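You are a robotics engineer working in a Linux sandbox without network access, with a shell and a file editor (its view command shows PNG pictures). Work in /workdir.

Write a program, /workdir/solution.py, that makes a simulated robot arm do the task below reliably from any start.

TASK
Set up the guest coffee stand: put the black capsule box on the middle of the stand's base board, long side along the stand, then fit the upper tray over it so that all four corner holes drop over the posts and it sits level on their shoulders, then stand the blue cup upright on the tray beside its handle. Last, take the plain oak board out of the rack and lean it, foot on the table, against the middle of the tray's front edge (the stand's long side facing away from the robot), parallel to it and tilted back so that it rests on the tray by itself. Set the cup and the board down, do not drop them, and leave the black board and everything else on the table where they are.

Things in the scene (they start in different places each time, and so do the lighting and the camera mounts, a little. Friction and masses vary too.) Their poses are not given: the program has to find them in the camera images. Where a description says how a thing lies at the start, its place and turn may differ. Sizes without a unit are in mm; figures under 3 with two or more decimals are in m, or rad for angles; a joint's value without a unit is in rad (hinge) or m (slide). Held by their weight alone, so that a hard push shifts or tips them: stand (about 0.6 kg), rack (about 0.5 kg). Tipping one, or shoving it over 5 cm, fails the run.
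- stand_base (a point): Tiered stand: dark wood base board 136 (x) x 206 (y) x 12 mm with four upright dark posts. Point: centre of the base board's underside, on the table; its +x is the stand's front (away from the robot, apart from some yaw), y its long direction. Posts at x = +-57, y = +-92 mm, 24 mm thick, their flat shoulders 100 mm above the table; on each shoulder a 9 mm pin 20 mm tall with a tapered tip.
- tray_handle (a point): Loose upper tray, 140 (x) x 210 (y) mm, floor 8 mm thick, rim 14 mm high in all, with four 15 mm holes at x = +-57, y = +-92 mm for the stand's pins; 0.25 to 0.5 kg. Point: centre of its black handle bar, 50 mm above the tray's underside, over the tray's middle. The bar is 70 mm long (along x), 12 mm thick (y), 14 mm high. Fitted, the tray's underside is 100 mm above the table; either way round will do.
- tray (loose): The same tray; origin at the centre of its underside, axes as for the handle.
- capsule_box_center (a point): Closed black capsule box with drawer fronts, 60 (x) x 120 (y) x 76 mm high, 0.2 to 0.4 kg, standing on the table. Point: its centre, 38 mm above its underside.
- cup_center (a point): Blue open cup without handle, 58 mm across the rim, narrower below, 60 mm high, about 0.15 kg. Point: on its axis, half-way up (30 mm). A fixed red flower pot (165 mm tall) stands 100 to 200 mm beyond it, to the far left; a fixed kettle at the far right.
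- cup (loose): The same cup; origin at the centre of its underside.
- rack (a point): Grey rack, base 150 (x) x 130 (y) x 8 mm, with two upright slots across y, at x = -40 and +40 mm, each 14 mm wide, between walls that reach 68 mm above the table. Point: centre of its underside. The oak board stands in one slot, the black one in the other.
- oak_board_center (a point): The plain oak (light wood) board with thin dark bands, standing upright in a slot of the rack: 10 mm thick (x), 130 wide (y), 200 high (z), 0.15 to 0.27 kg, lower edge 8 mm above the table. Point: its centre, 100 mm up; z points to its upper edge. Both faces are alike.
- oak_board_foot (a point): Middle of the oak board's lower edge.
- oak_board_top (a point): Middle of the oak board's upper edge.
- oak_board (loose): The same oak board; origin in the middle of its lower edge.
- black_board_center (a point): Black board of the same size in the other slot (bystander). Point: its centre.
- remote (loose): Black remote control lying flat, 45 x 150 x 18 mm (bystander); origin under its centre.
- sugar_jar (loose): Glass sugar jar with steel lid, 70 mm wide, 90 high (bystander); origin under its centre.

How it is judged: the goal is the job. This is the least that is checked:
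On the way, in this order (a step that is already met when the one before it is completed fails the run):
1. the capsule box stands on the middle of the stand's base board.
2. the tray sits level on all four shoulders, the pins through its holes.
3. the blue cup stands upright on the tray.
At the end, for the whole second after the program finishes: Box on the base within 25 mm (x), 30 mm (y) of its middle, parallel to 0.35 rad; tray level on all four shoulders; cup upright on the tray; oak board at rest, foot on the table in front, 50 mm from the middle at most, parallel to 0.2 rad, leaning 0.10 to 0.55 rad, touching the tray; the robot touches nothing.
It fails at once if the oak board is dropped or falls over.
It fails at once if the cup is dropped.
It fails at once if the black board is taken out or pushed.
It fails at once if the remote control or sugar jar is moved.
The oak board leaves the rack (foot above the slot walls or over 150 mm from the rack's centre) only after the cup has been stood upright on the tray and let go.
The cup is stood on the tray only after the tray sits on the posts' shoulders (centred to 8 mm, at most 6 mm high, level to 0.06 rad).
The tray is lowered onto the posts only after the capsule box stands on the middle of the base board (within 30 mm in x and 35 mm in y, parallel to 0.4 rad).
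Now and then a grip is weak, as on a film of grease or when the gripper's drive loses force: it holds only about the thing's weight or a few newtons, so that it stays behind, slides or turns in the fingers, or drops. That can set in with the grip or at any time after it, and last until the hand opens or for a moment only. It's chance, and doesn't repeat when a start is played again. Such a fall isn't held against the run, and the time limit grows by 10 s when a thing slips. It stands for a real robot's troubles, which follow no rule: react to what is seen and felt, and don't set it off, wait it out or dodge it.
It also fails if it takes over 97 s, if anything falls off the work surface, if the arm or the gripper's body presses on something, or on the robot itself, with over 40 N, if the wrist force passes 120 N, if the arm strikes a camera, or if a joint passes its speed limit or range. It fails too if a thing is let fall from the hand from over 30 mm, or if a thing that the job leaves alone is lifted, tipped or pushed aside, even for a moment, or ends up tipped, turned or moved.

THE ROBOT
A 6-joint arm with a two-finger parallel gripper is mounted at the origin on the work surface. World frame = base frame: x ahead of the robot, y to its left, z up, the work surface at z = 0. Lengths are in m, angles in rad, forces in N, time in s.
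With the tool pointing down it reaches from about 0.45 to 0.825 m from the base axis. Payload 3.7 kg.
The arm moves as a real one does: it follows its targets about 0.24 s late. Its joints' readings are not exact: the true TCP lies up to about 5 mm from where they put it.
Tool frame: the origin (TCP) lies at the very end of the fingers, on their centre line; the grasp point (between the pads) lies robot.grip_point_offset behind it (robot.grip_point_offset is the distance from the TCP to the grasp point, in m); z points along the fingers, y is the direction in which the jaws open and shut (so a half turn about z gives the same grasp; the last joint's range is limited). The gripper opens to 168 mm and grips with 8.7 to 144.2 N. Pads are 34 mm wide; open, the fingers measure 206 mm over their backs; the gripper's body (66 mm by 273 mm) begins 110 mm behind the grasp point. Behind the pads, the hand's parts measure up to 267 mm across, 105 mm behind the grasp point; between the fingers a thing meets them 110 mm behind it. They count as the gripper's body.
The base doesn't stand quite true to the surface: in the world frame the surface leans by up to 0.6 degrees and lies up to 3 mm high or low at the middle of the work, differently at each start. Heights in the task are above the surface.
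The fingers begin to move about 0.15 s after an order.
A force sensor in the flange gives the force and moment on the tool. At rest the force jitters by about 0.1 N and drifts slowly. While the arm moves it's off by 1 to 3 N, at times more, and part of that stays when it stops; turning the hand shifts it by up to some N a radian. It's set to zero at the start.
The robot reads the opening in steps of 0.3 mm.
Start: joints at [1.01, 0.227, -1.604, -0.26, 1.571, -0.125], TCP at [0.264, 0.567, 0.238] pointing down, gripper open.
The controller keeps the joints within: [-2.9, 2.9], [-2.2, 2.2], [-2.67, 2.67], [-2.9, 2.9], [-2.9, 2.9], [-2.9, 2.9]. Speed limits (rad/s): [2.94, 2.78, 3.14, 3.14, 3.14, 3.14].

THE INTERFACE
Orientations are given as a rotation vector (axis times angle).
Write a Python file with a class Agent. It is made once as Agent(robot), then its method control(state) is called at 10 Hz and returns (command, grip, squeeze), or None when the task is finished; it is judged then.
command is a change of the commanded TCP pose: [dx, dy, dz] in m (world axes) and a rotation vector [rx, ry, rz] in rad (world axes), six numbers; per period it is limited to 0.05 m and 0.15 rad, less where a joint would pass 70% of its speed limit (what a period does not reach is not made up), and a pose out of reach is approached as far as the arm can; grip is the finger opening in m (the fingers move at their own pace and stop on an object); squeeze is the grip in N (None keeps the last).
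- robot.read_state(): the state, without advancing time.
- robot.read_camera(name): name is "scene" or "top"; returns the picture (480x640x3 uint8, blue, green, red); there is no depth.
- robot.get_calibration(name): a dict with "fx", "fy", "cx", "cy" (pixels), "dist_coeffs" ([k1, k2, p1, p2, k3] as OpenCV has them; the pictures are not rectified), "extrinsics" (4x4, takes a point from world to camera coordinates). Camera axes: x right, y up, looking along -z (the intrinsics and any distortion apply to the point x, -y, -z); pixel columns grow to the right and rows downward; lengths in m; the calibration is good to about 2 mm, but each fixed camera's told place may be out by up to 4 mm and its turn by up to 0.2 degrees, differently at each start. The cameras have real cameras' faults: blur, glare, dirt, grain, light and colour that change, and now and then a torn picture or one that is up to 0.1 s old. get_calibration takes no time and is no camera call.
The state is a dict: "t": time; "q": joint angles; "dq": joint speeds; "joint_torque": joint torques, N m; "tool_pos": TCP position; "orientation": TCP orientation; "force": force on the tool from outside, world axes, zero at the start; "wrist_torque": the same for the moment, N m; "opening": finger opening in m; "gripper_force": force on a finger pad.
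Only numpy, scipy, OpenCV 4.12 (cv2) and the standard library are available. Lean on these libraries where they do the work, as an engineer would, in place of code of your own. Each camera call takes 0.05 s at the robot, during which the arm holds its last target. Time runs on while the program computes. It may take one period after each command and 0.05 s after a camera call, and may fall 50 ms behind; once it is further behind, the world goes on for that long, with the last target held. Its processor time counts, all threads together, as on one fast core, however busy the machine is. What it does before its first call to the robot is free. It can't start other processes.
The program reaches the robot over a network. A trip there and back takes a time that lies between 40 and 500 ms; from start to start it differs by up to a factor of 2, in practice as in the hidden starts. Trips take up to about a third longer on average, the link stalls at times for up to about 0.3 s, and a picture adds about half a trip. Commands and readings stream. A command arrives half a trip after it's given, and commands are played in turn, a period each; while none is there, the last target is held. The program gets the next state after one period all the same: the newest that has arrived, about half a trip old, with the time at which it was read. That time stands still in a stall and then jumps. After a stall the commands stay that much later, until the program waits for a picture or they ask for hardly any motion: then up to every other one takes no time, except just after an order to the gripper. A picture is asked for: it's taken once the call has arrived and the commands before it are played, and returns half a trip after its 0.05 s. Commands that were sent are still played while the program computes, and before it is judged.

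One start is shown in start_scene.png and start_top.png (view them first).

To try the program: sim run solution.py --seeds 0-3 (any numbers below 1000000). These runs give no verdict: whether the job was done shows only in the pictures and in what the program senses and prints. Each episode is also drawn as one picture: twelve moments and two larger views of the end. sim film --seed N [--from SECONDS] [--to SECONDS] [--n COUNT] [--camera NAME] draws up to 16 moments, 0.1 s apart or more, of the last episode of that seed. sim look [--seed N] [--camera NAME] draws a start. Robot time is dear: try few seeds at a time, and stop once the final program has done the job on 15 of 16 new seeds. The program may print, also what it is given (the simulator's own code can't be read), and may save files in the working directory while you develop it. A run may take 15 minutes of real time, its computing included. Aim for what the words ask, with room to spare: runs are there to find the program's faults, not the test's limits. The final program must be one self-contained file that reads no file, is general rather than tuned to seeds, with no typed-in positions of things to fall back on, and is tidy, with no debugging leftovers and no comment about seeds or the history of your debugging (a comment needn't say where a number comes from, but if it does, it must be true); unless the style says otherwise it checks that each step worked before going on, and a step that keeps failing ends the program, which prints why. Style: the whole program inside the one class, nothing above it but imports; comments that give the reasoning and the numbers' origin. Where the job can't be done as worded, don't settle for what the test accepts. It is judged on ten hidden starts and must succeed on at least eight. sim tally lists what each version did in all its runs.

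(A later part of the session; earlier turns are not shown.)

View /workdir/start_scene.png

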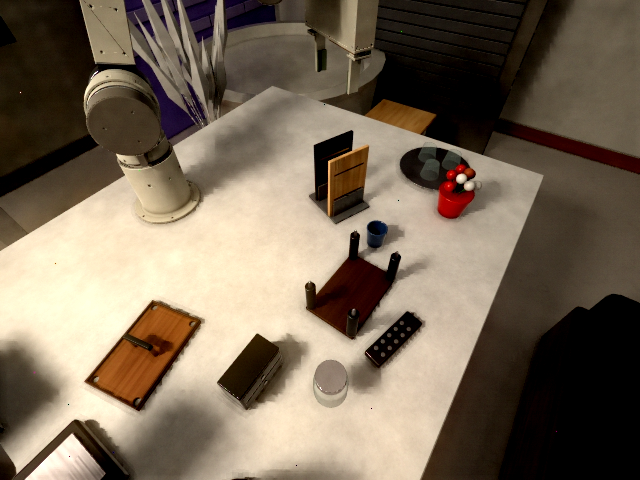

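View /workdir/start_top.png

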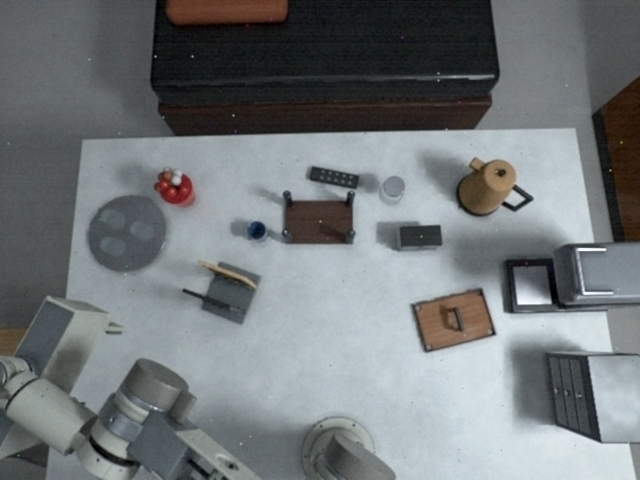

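```bash
cd /workdir; cat > vis.py <<'E'
from types import SimpleNamespace as Record

import cv2
import numpy as np
from scipy.optimize import least_squares
from scipy.spatial.transform import Rotation


class Agent:
    CAMERAS = ("scene", "top")
    CELL = 0.004
    GRID_X = np.arange(0.10, 1.05, CELL)
    GRID_Y = np.arange(-0.75, 0.75, CELL)

    # ------------------------------------------------------------------ shapes

    @staticmethod
    def block(sx, sy, z0, z1, x=0, y=0):
        """An upright block, given in mm and kept in m."""
        corners = [(x + i * sx / 2, y + j * sy / 2, z) for z in (z0, z1)
                   for i, j in ((1, 1), (-1, 1), (-1, -1), (1, -1))]
        return Record(points=np.array(corners) / 1000, round=False)

    @staticmethod
    def cone(d0, d1, z0, z1, x=0, y=0):
        """An upright cylinder or cone with the diameters d0 and d1, given in mm and kept in m."""
        turns = np.linspace(0, 2 * np.pi, 16, endpoint=False)
        rings = [(x + d / 2 * np.cos(a), y + d / 2 * np.sin(a), z)
                 for d, z in ((d0, z0), (d1, z1)) for a in turns]
        return Record(points=np.array(rings) / 1000, round=True)

    def make_shapes(self):
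        """What each thing looks like: convex parts, and the marks that tell it from others.

        Sizes are the task's; those it leaves out (the cup's foot, the slot walls, the pot and
        the kettle) were fitted to the camera pictures. `edged` counts the leading parts whose
        outline the coarse search uses, `period` is the turn after which the thing looks the
        same, `marks` are (cue, weight, points in mm), and `mix` weighs blue, green and red for
        the best contrast with the pale table.
        """
        block, cone = self.block, self.cone
        wood, grey, blue = (0.5, 0.4, 0.1), (0.25, 0.5, 0.25), (0.1, 0.4, 0.5)
        posts = [(x, y) for x in (-57, 57) for y in (-92, 92)]

        def mesh(xs, ys, zs):
            return [(x, y, z) for x in xs for y in ys for z in zs]

        def shape(parts, edged, period, mix, *marks):
            return Record(parts=parts, edged=edged, period=period, mix=np.float32(mix), marks=marks)

        floor = mesh((-45, 0, 45), (-70, -30, 30, 70), (12,))
        boards = [block(10, 130, 8, 208, x) for x in (40, -40)]
        walls = [block(22, 100, 8, 68, x) for x in (40, -40)]
        oak, black = (mesh((x,), (-45, 0, 45), (120, 180)) for x in (40, -40))
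        return {
            "stand": shape([block(136, 206, 0, 12)] + [cone(24, 24, 12, 100, *p) for p in posts],
                           1, np.pi, wood, ("dark", 0.5, floor), ("warm", 0.3, floor),
                           ("dark", 1.0, mesh((-57, 57), (-92, 92), (60, 90)))),
            "tray": shape([block(140, 210, 0, 14)], 1, np.pi, wood, ("warm", 1.0, floor)),
            "box": shape([block(60, 120, 0, 76)], 1, np.pi, grey,
                         ("dark", 1.0, mesh((-20, 20), (-50, 0, 50), (12, 60))),
                         ("warm", -0.5, mesh((0,), (-40, 0, 40), (60,)))),
            "rack": shape([block(150, 130, 0, 8)] + boards + walls, 3, 2 * np.pi, wood,
                          ("dark", 0.4, mesh((-55, 0, 55), (-45, 45), (12,))),
                          ("dark", 0.5, black), ("warm", 0.7, oak), ("warm", -0.4, black)),
            "cup": shape([cone(44, 58, 0, 60)], 1, 0, blue,
                         ("blue", 1.0, mesh((-10, 10), (-10, 10), (30, 60)))),
            "remote": shape([block(45, 150, 0, 18)], 1, np.pi, grey,
                            ("dark", 0.5, mesh((-12, 12), (-60, -20, 20, 60), (12,)))),
            "pot": shape([cone(70, 96, 0, 100)], 1, 0, wood,
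                         ("red", 1.5, mesh((-18, 18), (-18, 18), (30, 60)))),
            "kettle": shape([cone(160, 110, 0, 200)], 1, 0, wood,
                            ("warm", 1.5, mesh((-35, 0, 35), (-35, 0, 35), (60, 120, 180)))),
            "jar": shape([cone(70, 70, 80, 90)], 1, 0, grey),
        }

    @staticmethod
    def pose(position, yaw=0.0, pitch=0.0):
        """A 4x4 pose: turned by yaw about z, then by pitch about its own y."""
        c, s, cp, sp = np.cos(yaw), np.sin(yaw), np.cos(pitch), np.sin(pitch)
        return np.array([[c * cp, -s, c * sp, position[0]], [s * cp, c, s * sp, position[1]],
                         [-sp, 0, cp, position[2]], [0, 0, 0, 1.0]])

    @staticmethod
    def nudge(six):
        """The pose of a shift and a rotation vector."""
        pose = np.eye(4)
        pose[:3, :3], pose[:3, 3] = cv2.Rodrigues(np.array(six[3:], float))[0], six[:3]
        return pose

    @staticmethod
    def apply(pose, points):
        return np.asarray(points) @ pose[:3, :3].T + pose[:3, 3]

    @staticmethod
    def yaw_of(pose):
        return np.arctan2(-pose[0, 1], pose[1, 1])

    # ------------------------------------------------------------------ vision

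    def project(self, camera, points, view=None):
        """Pixels of world points (own code: cv2.projectPoints spends its time on Jacobians)."""
        lens = self.lenses[camera]
        p = self.apply(self.views[camera] if view is None else view, points)
        x, y = p[..., 0] / -p[..., 2], p[..., 1] / p[..., 2]
        k1, k2, p1, p2, k3 = lens["dist_coeffs"]
        r2 = x * x + y * y
        gain = 1 + r2 * (k1 + r2 * (k2 + r2 * k3)) + 2 * (p1 * y + p2 * x)
        return np.stack([lens["fx"] * (x * gain + p2 * r2) + lens["cx"],
                         lens["fy"] * (y * gain + p1 * r2) + lens["cy"]], -1)

    def develop(self, camera, frames):
        """Keep a picture divided by the table's local colour, which takes out the lighting."""
        a, b, c = frames
        median = np.maximum(np.minimum(a, b), np.minimum(np.maximum(a, b), c))
        picture = median.astype(np.float32) + 2
        small = cv2.resize(picture, (80, 60), interpolation=cv2.INTER_AREA)
        # Closing over 15 x 8 = 120 pixels wipes out every dark thing up to the tray's size.
        table = cv2.morphologyEx(cv2.medianBlur(small, 3), cv2.MORPH_CLOSE, np.ones((15, 15)))
        table = cv2.resize(cv2.GaussianBlur(table, (0, 0), 2), picture.shape[1::-1])
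        self.pictures[camera] = picture / table
        self.layers = {}

    def layer(self, z):
        """Both pictures laid on the plane z above the table: colour cues and brightness slopes.

        On that plane a point of a thing at height z has the same offset from the thing's
        origin wherever the thing stands, so a search is a sum of shifted maps.
        """
        z = round(z, 3)
        if z not in self.layers:
            x, y = np.meshgrid(self.GRID_X, self.GRID_Y, indexing="ij")
            plane = np.stack([x, y, np.full_like(x, z)], -1)[::4, ::4]
            cues = dict.fromkeys(("dark", "warm", "blue", "red"), 0)
            cues["slopes"] = []
            # The scene camera's colours drown in dim light, so the top camera's count more.
            for camera, trust in zip(self.CAMERAS, (0.3, 0.7)):
                pixels = self.project(camera, self.apply(self.table, plane)).astype(np.float32)
                pixels = cv2.warpAffine(pixels, np.eye(2, 3) * 4, x.shape[::-1],
                                        borderMode=cv2.BORDER_REPLICATE)
                flat = cv2.remap(self.pictures[camera], pixels, None, cv2.INTER_LINEAR,
                                 borderMode=cv2.BORDER_REPLICATE)
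                b, g, r = cv2.split(cv2.GaussianBlur(flat, (0, 0), 0.9))
                light = (np.minimum(b, r) + g) / 2
                tint = (r - b) / (r + b + 0.1)
                cues["dark"] += 0.5 * np.clip((0.85 - light) / 0.45, 0, 1)
                cues["warm"] += trust * np.clip(tint / 0.25, 0, 1)
                cues["blue"] += trust * np.clip(-tint / 0.25, 0, 1)
                cues["red"] += trust * np.clip(((r - g) / (r + g + 0.1) - 0.25) / 0.25, 0, 1)
                cues["slopes"].append(np.gradient(np.sqrt(light)))
            self.layers[z] = cues
        return self.layers[z]

    def search(self, name, allowed, count):
        """The best few (score, x, y, yaw) for a thing standing on the table, within a mask."""
        shape = self.shapes[name]
        rows, cols = np.nonzero(allowed)
        pad = 32  # cells: the longest offset is the tray's half diagonal, 126 mm
        i0, i1 = max(rows.min(), pad), min(rows.max() + 1, allowed.shape[0] - pad)
        j0, j1 = max(cols.min(), pad), min(cols.max() + 1, allowed.shape[1] - pad)

        def shifted(image, offset):
            i, j = (round(v / self.CELL) for v in offset)
            return image[i0 + i:i1 + i, j0 + j:j1 + j]

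        def edge_map(point_pair, normal, turn):
            # Of a side's lower and upper edge, one is on the outline: the table is beyond it.
            total = 0
            for k in range(len(self.CAMERAS)):
                slopes = [shifted(gx, turn @ p[:2]) * normal[0] + shifted(gy, turn @ p[:2]) * normal[1]
                          for p in point_pair for gx, gy in [self.layer(p[2])["slopes"][k]]]
                if name == "jar":  # its steel lid is now lighter, now darker than the table
                    slopes = [3 * np.abs(slope) for slope in slopes]
                total = total + np.clip(np.maximum(*slopes), 0, 0.08)
            return total / 0.16

        samples = []
        for part in shape.parts[:shape.edged]:
            low, high = np.split(part.points, 2)
            if part.round:
                samples += [((a, b), a[:2] - low.mean(0)[:2]) for a, b in zip(low, high)]
                continue
            for k in range(4):
                side = low[k] - low[k - 1]
                steps = min(int(np.linalg.norm(side) / 0.025), 3)
                samples += [((low[k] - side * f, high[k] - side * f), np.array([side[1], -side[0]]))
                            for f in (np.arange(steps) + 0.5) / max(steps, 1)]
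        yaws = np.arange(-np.pi / 2, shape.period - np.pi / 2, np.pi / 24) if shape.period else [0.0]
        scores = np.zeros((len(yaws), i1 - i0, j1 - j0), np.float32)
        for score, yaw in zip(scores, yaws):
            turn = self.pose((0, 0, 0), yaw)[:2, :2]
            for pair, normal in samples:
                score += edge_map(pair, np.float32(turn @ normal / np.linalg.norm(normal)), turn)
            score /= len(samples)
            for cue, weight, points in shape.marks:
                score += weight / len(points) * sum(shifted(self.layer(p[2])[cue], turn @ p[:2])
                                                    for p in np.array(points) / 1000)
        best = np.where(allowed[i0:i1, j0:j1], scores.max(0), 0)
        found = []
        for _ in range(count):
            i, j = np.unravel_index(best.argmax(), best.shape)
            found.append((best[i, j], self.GRID_X[i0 + i], self.GRID_Y[j0 + j], yaws[scores[:, i, j].argmax()]))
            best[max(i - 6, 0):i + 7, max(j - 6, 0):j + 7] = 0
        return found

    def hulls(self, camera, parts, pose):
        """Each part's outline in a picture: its corners in pixels and in the thing's frame."""
        result = []
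        for part in parts:
            pixels = self.project(camera, self.apply(pose, part.points))
            order = cv2.convexHull(pixels.astype(np.float32), returnPoints=False)[:, 0]
            result.append((pixels[order], part.points[order]))
        return result

    def edges(self, camera, name, pose, reach, others=()):
        """Match a thing's outline to the picture, looking `reach` pixels to either side.

        `others` are outlines of things before or behind it, where no table would be seen.
        """
        shape = self.shapes[name]
        hulls = self.hulls(camera, shape.parts, pose)
        points, normals = [], []
        for corners, corners_3d in hulls:
            sides = np.roll(corners, -1, 0) - corners
            lengths = np.linalg.norm(sides, axis=1) + 1e-9
            ends = np.cumsum(lengths)
            along = np.arange(1.0, ends[-1], 2.0)
            k = np.searchsorted(ends, along)
            share = (1 - (ends[k] - along) / lengths[k])[:, None]
            points.append(corners_3d[k] * (1 - share) + np.roll(corners_3d, -1, 0)[k] * share)
            normals.append(sides[k, ::-1] * (1, -1) / lengths[k, None])
        points, normals = np.vstack(points), np.vstack(normals)
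        pixels = self.project(camera, self.apply(pose, points))
        picture = self.pictures[camera]
        covered = np.ones(picture.shape[:2], np.uint8)
        covered[4:-4, 4:-4] = 0
        for corners, _ in hulls + list(others):
            cv2.fillConvexPoly(covered, np.int32(corners * 16), 1, shift=4)
        probe = np.clip(np.round(pixels + 2.5 * normals), 0, np.array(covered.shape[::-1]) - 1).astype(int)
        free = covered[probe[:, 1], probe[:, 0]] == 0
        points, normals, pixels = points[free], normals[free], pixels[free]
        if not len(points):
            return Record(points=points, normals=normals, pixels=pixels, weights=np.zeros(0), camera=camera)
        offsets = np.arange(-reach - 1.5, reach + 1.6, 0.5)
        lines = pixels[:, None] + normals[:, None] * offsets[:, None]
        tangents = normals[:, None, ::-1] * (1, -1)
        light = sum(cv2.remap(picture, np.float32(lines + t * tangents), None, cv2.INTER_LINEAR)
                    for t in (-1, 0, 1)) @ shape.mix / 3
        # The root favours the step from a dark thing to its shadow over the shadow's own edge.
        light = np.sqrt(light)
        slope = light[:, 4:] - light[:, :-4]
        k = slope[:, 1:-1].argmax(1) + 1
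        before, peak, after = (slope[np.arange(len(k)), k + d] for d in (-1, 0, 1))
        shift = np.clip(0.5 * (after - before) / np.maximum(2 * peak - before - after, 1e-6), -1, 1)
        weights = np.clip((peak - 0.03) / 0.12, 0, 1) * (peak >= np.maximum(before, after))
        pixels = pixels + normals * (offsets[k + 2] + 0.5 * shift)[:, None]
        return Record(points=points, normals=normals, pixels=pixels, weights=weights, camera=camera)

    def misfit(self, match, pose, view=None, swell=None):
        """How far, in pixels, the matched edges lie outside the thing's outline."""
        gap = match.pixels - self.project(match.camera, self.apply(pose, match.points), view)
        return (gap * match.normals).sum(1) - (self.swell[match.camera] if swell is None else swell)

    def outlines(self, camera, but=None):
        return [hull for name, pose in self.things.items() if name not in (but, "jar")
                for hull in self.hulls(camera, self.shapes[name].parts, pose)]

    def fit(self, name, pose, spread, reaches=(4, 2), cameras=CAMERAS, others=None):
        """Refine a pose, free to move by about `spread` (shift and turn, in its own frame).

        Returns the pose and the share of the outline that was found within a pixel.
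        """
        if others is None:
            others = {camera: self.outlines(camera, name) for camera in cameras}
        axes = np.eye(6)[np.nonzero(spread)] * spread
        change = np.zeros(len(axes))
        for reach in reaches:
            matches = [self.edges(c, name, pose @ self.nudge(change @ axes), reach, others[c]) for c in cameras]
            weights = np.concatenate([match.weights for match in matches])

            def gaps(v):
                moved = pose @ self.nudge(v @ axes)
                return np.concatenate([self.misfit(match, moved) for match in matches])

            # Over a few pixels the outline moves linearly with the pose.
            start, gap = change, gaps(change)
            slopes = np.stack([(gaps(start + 0.01 * e) - gap) / 0.01 for e in np.eye(len(axes))], 1)
            for _ in range(6):
                rest = gap + slopes @ (change - start)
                w = weights / (1 + (rest / (0.3 * reach)) ** 2) ** 2
                change = np.linalg.solve(slopes.T * w @ slopes + np.eye(len(axes)),
                                         slopes.T * w @ (slopes @ start - gap))
        found = (weights * (np.abs(rest) < 1)).sum() / max(len(weights), 20)
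        return pose @ self.nudge(change @ axes), found

    def area(self, centre, inner, outer):
        distance = np.hypot(self.GRID_X[:, None] - centre[0], self.GRID_Y - centre[1])
        return (distance >= inner) & (distance <= outer)

    def find(self, name, allowed):
        """Search a thing on the table; returns its pose and how well it matches."""
        allowed = allowed.copy()
        for other, pose in self.things.items():
            if other != name:
                allowed &= ~self.area(pose[:2, 3], 0, 0.06)
        results = []
        for score, x, y, yaw in self.search(name, allowed, 3):
            pose, found = self.table @ self.pose((x, y, 0), yaw), 0
            if name != "jar":
                pose, found = self.fit(name, pose, (0.01, 0.01, 0, 0, 0, 0.1 * bool(self.shapes[name].period)))
            results.append((pose, found, score))
        results.sort(key=lambda r: -r[1] - r[2])
        print(name, [(r[0][:2,3].round(3).tolist(), round(r[1],2), round(float(r[2]),2)) for r in results]) #DBG
        return results[0]

    def adjust(self, names):
        """Fit the table's plane, both cameras and the things together, so that the views agree."""
        told = [self.lenses[camera]["extrinsics"] for camera in self.CAMERAS]
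        # Spreads are half the task's bounds: table 3 mm, 0.6 degrees; cameras 4 mm, 0.2 degrees.
        spread = np.r_[0.002, 0.005, 0.005, ([0.002] * 3 + [0.0017] * 3 + [0.5]) * 2, [0.02, 0.02, 0.2] * len(names)]
        middle = self.pose((0.6, 0, 0))
        places = [np.linalg.inv(self.table) @ self.things[name] for name in names]

        def unpack(v):
            v = v * spread
            table = middle @ self.nudge((0, 0, v[0], v[1], v[2], 0)) @ np.linalg.inv(middle)
            cameras = v[3:17].reshape(2, 7)
            views = {c: self.nudge(u[:6]) @ view for c, u, view in zip(self.CAMERAS, cameras, told)}
            poses = {name: table @ place @ self.pose((u[0], u[1], 0), u[2])
                     for name, place, u in zip(names, places, v[17:].reshape(-1, 3))}
            return table, views, dict(zip(self.CAMERAS, cameras[:, 6])), poses

        def gaps(v):
            _, views, swell, poses = unpack(v)
            # An edge is good to about a pixel once the likeness of neighbouring errors is allowed for.
            return np.concatenate([v] + [np.arctan(1.5 * self.misfit(m, poses[name], views[m.camera], swell[m.camera]))
                                         * m.weights for name, m in matches])

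        v = np.zeros(len(spread))
        for reach in (3, 2):
            matches = [(name, self.edges(c, name, self.things[name], reach, self.outlines(c, name)))
                       for name in names for c in self.CAMERAS]
            v = least_squares(gaps, v, max_nfev=5, ftol=1e-3).x
            self.table, self.views, self.swell, poses = unpack(v)
            self.things.update(poses)
        self.layers = {}
        print('adj', (v*spread*1000)[:17].round(1).tolist()) #DBG

    def survey(self):
        within_reach = self.area((0, 0), 0.38, 0.9) & (self.GRID_X[:, None] > 0.25)
        for name in ("stand", "tray", "rack", "cup", "box", "remote", "pot", "kettle", "jar"):
            self.things[name] = self.find(name, within_reach | (name in ("kettle","pot","jar")) & self.area((0,0),.5,1.0))[0]
        self.adjust(("stand", "tray", "rack", "cup", "box", "remote"))

    def __init__(self, robot):
        cv2.setNumThreads(1)
        self.robot = robot
        self.shapes = self.make_shapes()
        self.lenses = {camera: robot.get_calibration(camera) for camera in self.CAMERAS}
        self.views = {camera: lens["extrinsics"] for camera, lens in self.lenses.items()}
        self.swell = dict.fromkeys(self.CAMERAS, 0.0)
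        self.table = np.eye(4)
        self.pictures, self.layers, self.things = {}, {}, {}
E
cat > tv.py <<'E'
import os; os.environ['OMP_NUM_THREADS']='1';os.environ['OPENBLAS_NUM_THREADS']='1'
import pickle,cv2,numpy as np,glob,sys,time,importlib
Agent=importlib.import_module(os.environ.get('M','vis')).Agent
fs=sorted(glob.glob('data/*.pk'))
class R:
    grip_point_offset=.0115
    def __init__(s,d): s.d=d
    def get_calibration(s,n): return s.d['cal'][n]
def load(i):
    d=pickle.load(open(fs[i],'rb')); a=Agent(R(d))
    for n in a.CAMERAS: a.develop(n,d['im'][n])
    return a
def draw(a,n,sl,k=2):
    im=cv2.resize((np.clip(a.pictures[n],0,1.2)**.6*220).astype(np.uint8),None,fx=k,fy=k,interpolation=cv2.INTER_CUBIC)
    for name,p in a.things.items():
        for h,_ in a.hulls(n,a.shapes[name].parts,p):
            cv2.polylines(im,[np.int32(((h+.5)*k-.5)*16)],True,(0,255,0),1,cv2.LINE_AA,4)
    if 'rack' in a.things:
        q=a.project(n,a.apply(a.things['rack'],[.04,0,.2])); cv2.circle(im,tuple(np.int32(q*k)),4,(255,0,255),-1)
    return im[sl[0]*k:sl[1]*k,sl[2]*k:sl[3]*k]
if __name__=='__main__':
    ims=[]
    for i in range(int(sys.argv[1]),int(sys.argv[2])):
        t=time.process_time(); a=load(i); print('---',i); a.survey(); print('time',time.process_time()-t)
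        ims.append(np.hstack([draw(a,'scene',(100,480,60,520)),draw(a,'top',(60,440,100,580))]))
        a.robot=None; pickle.dump((a.things,a.table,a.views,a.swell),open(f'/tmp/res{i}.pk','wb'))
    cv2.imwrite('o.png',np.vstack(ims[:3]))
E
python3 tv.py 0 3
```

View /workdir/o.png

```text
--- 0
stand [([0.457, 0.022], np.float32(0.72), 2.75), ([0.412, -0.334], np.float32(0.48), 2.24), ([0.725, -0.527], np.float32(0.17), 1.91)]
tray [([0.412, -0.335], np.float32(0.77), 2.0), ([0.418, -0.314], np.float32(0.43), 1.51), ([0.721, -0.532], np.float32(0.25), 1.55)]
rack [([0.471, 0.395], np.float32(0.59), 1.93), ([0.469, 0.377], np.float32(0.32), 1.8), ([0.474, 0.423], np.float32(0.23), 1.58)]
cup [([0.632, 0.186], np.float32(0.66), 1.68), ([0.783, 0.031], np.float32(0.31), 0.89), ([0.635, 0.166], np.float32(0.2), 0.92)]
box [([0.601, -0.331], np.float32(0.65), 1.98), ([0.774, 0.066], np.float32(0.17), 1.47), ([0.502, -0.559], np.float32(0.1), 1.49)]
remote [([0.762, 0.086], np.float32(0.65), 1.49), ([0.448, -0.064], np.float32(0.3), 1.19), ([0.513, -0.57], np.float32(0.14), 1.23)]
pot [([0.71, 0.409], np.float32(0.46), 1.32), ([0.709, 0.433], np.float32(0.23), 1.13), ([0.719, 0.464], np.float32(0.18), 0.9)]
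kettle [([0.69, -0.512], np.float32(0.29), 1.8), ([0.676, -0.486], np.float32(0.19), 1.85), ([0.71, -0.484], np.float32(0.09), 1.63)]
jar [([0.688, 0.466], 0, 0.88), ([0.556, -0.402], 0, 0.87), ([0.804, -0.134], 0, 0.87)]
adj [-0.2, 5.9, 1.0, -1.3, 0.1, -1.3, 1.1, -0.6, 0.5, -364.2, -0.2, 1.6, 0.4, 0.9, -0.7, 0.6, -340.1]
time 1.573643964
--- 1
stand [([0.574, 0.115], np.float32(0.73), 2.61), ([0.477, -0.235], np.float32(0.32), 2.1), ([0.579, 0.092], np.float32(0.32), 1.83)]
tray [([0.48, -0.237], np.float32(0.59), 1.86), ([0.482, -0.209], np.float32(0.32), 1.38), ([0.497, -0.235], np.float32(0.17), 1.34)]
rack [([0.409, 0.458], np.float32(0.54), 1.8), ([0.409, 0.458], np.float32(0.53), 1.5), ([0.409, 0.433], np.float32(0.19), 1.58)]
cup [([0.542, 0.38], np.float32(0.41), 1.63), ([0.773, 0.035], np.float32(0.29), 0.96), ([0.78, 0.131], np.float32(0.25), 0.9)]
box [([0.622, -0.35], np.float32(0.39), 1.67), ([0.466, -0.535], np.float32(0.32), 1.57), ([0.4, -0.565], np.float32(0.24), 1.53)]
remote [([0.775, 0.084], np.float32(0.52), 1.5), ([0.773, 0.054], np.float32(0.35), 1.16), ([0.452, -0.527], np.float32(0.24), 1.14)]
pot [([0.747, 0.429], np.float32(0.36), 1.37), ([0.769, 0.44], np.float32(0.19), 1.28), ([0.759, 0.391], np.float32(0.2), 1.24)]
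kettle [([0.478, -0.17], np.float32(0.1), 1.53), ([0.702, -0.477], np.float32(0.13), 1.26), ([0.451, -0.184], np.float32(0.04), 1.34)]
jar [([0.772, -0.202], 0, 0.85), ([0.736, 0.494], 0, 0.83), ([0.416, 0.386], 0, 0.81)]
adj [-0.7, 1.8, 9.0, 0.0, -1.8, 0.6, -1.4, 0.2, -1.3, -408.1, -1.3, -1.0, 0.3, -1.3, 2.3, 0.5, -427.6]
time 1.507040789
--- 2
stand [([0.45, -0.088], np.float32(0.76), 2.65), ([0.329, -0.339], np.float32(0.52), 2.14), ([0.708, -0.497], np.float32(0.16), 2.0)]
tray [([0.328, -0.339], np.float32(0.61), 1.94), ([0.711, -0.498], np.float32(0.26), 1.47), ([0.334, -0.315], np.float32(0.25), 1.46)]
rack [([0.483, 0.378], np.float32(0.68), 1.71), ([0.656, -0.486], np.float32(0.09), 1.54), ([0.688, -0.503], np.float32(0.11), 1.47)]
cup [([0.547, 0.219], np.float32(0.47), 1.78), ([0.797, 0.043], np.float32(0.41), 1.13), ([0.794, 0.117], np.float32(0.35), 1.02)]
box [([0.587, -0.207], np.float32(0.69), 1.82), ([0.555, -0.176], np.float32(0.5), 1.53), ([0.403, -0.573], np.float32(0.25), 1.5)]
remote [([0.796, 0.102], np.float32(0.85), 1.5), ([0.341, -0.258], np.float32(0.64), 1.15), ([0.447, -0.171], np.float32(0.45), 1.19)]
pot [([0.726, 0.4], np.float32(0.44), 1.13), ([0.491, -0.154], np.float32(0.27), 0.86), ([0.729, 0.375], np.float32(0.2), 0.92)]
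kettle [([0.678, -0.476], np.float32(0.29), 1.87), ([0.673, -0.448], np.float32(0.18), 1.78), ([0.717, -0.495], np.float32(0.13), 1.63)]
jar [([0.776, -0.154], 0, 0.99), ([0.532, -0.27], 0, 0.83), ([0.704, -0.538], 0, 0.82)]
adj [-0.7, 0.0, -8.7, 0.5, -0.9, -1.4, -0.4, -0.5, 1.3, -290.0, 0.3, -0.2, 1.0, 0.1, -1.1, -0.8, -194.8]
time 1.5739963090000004
```

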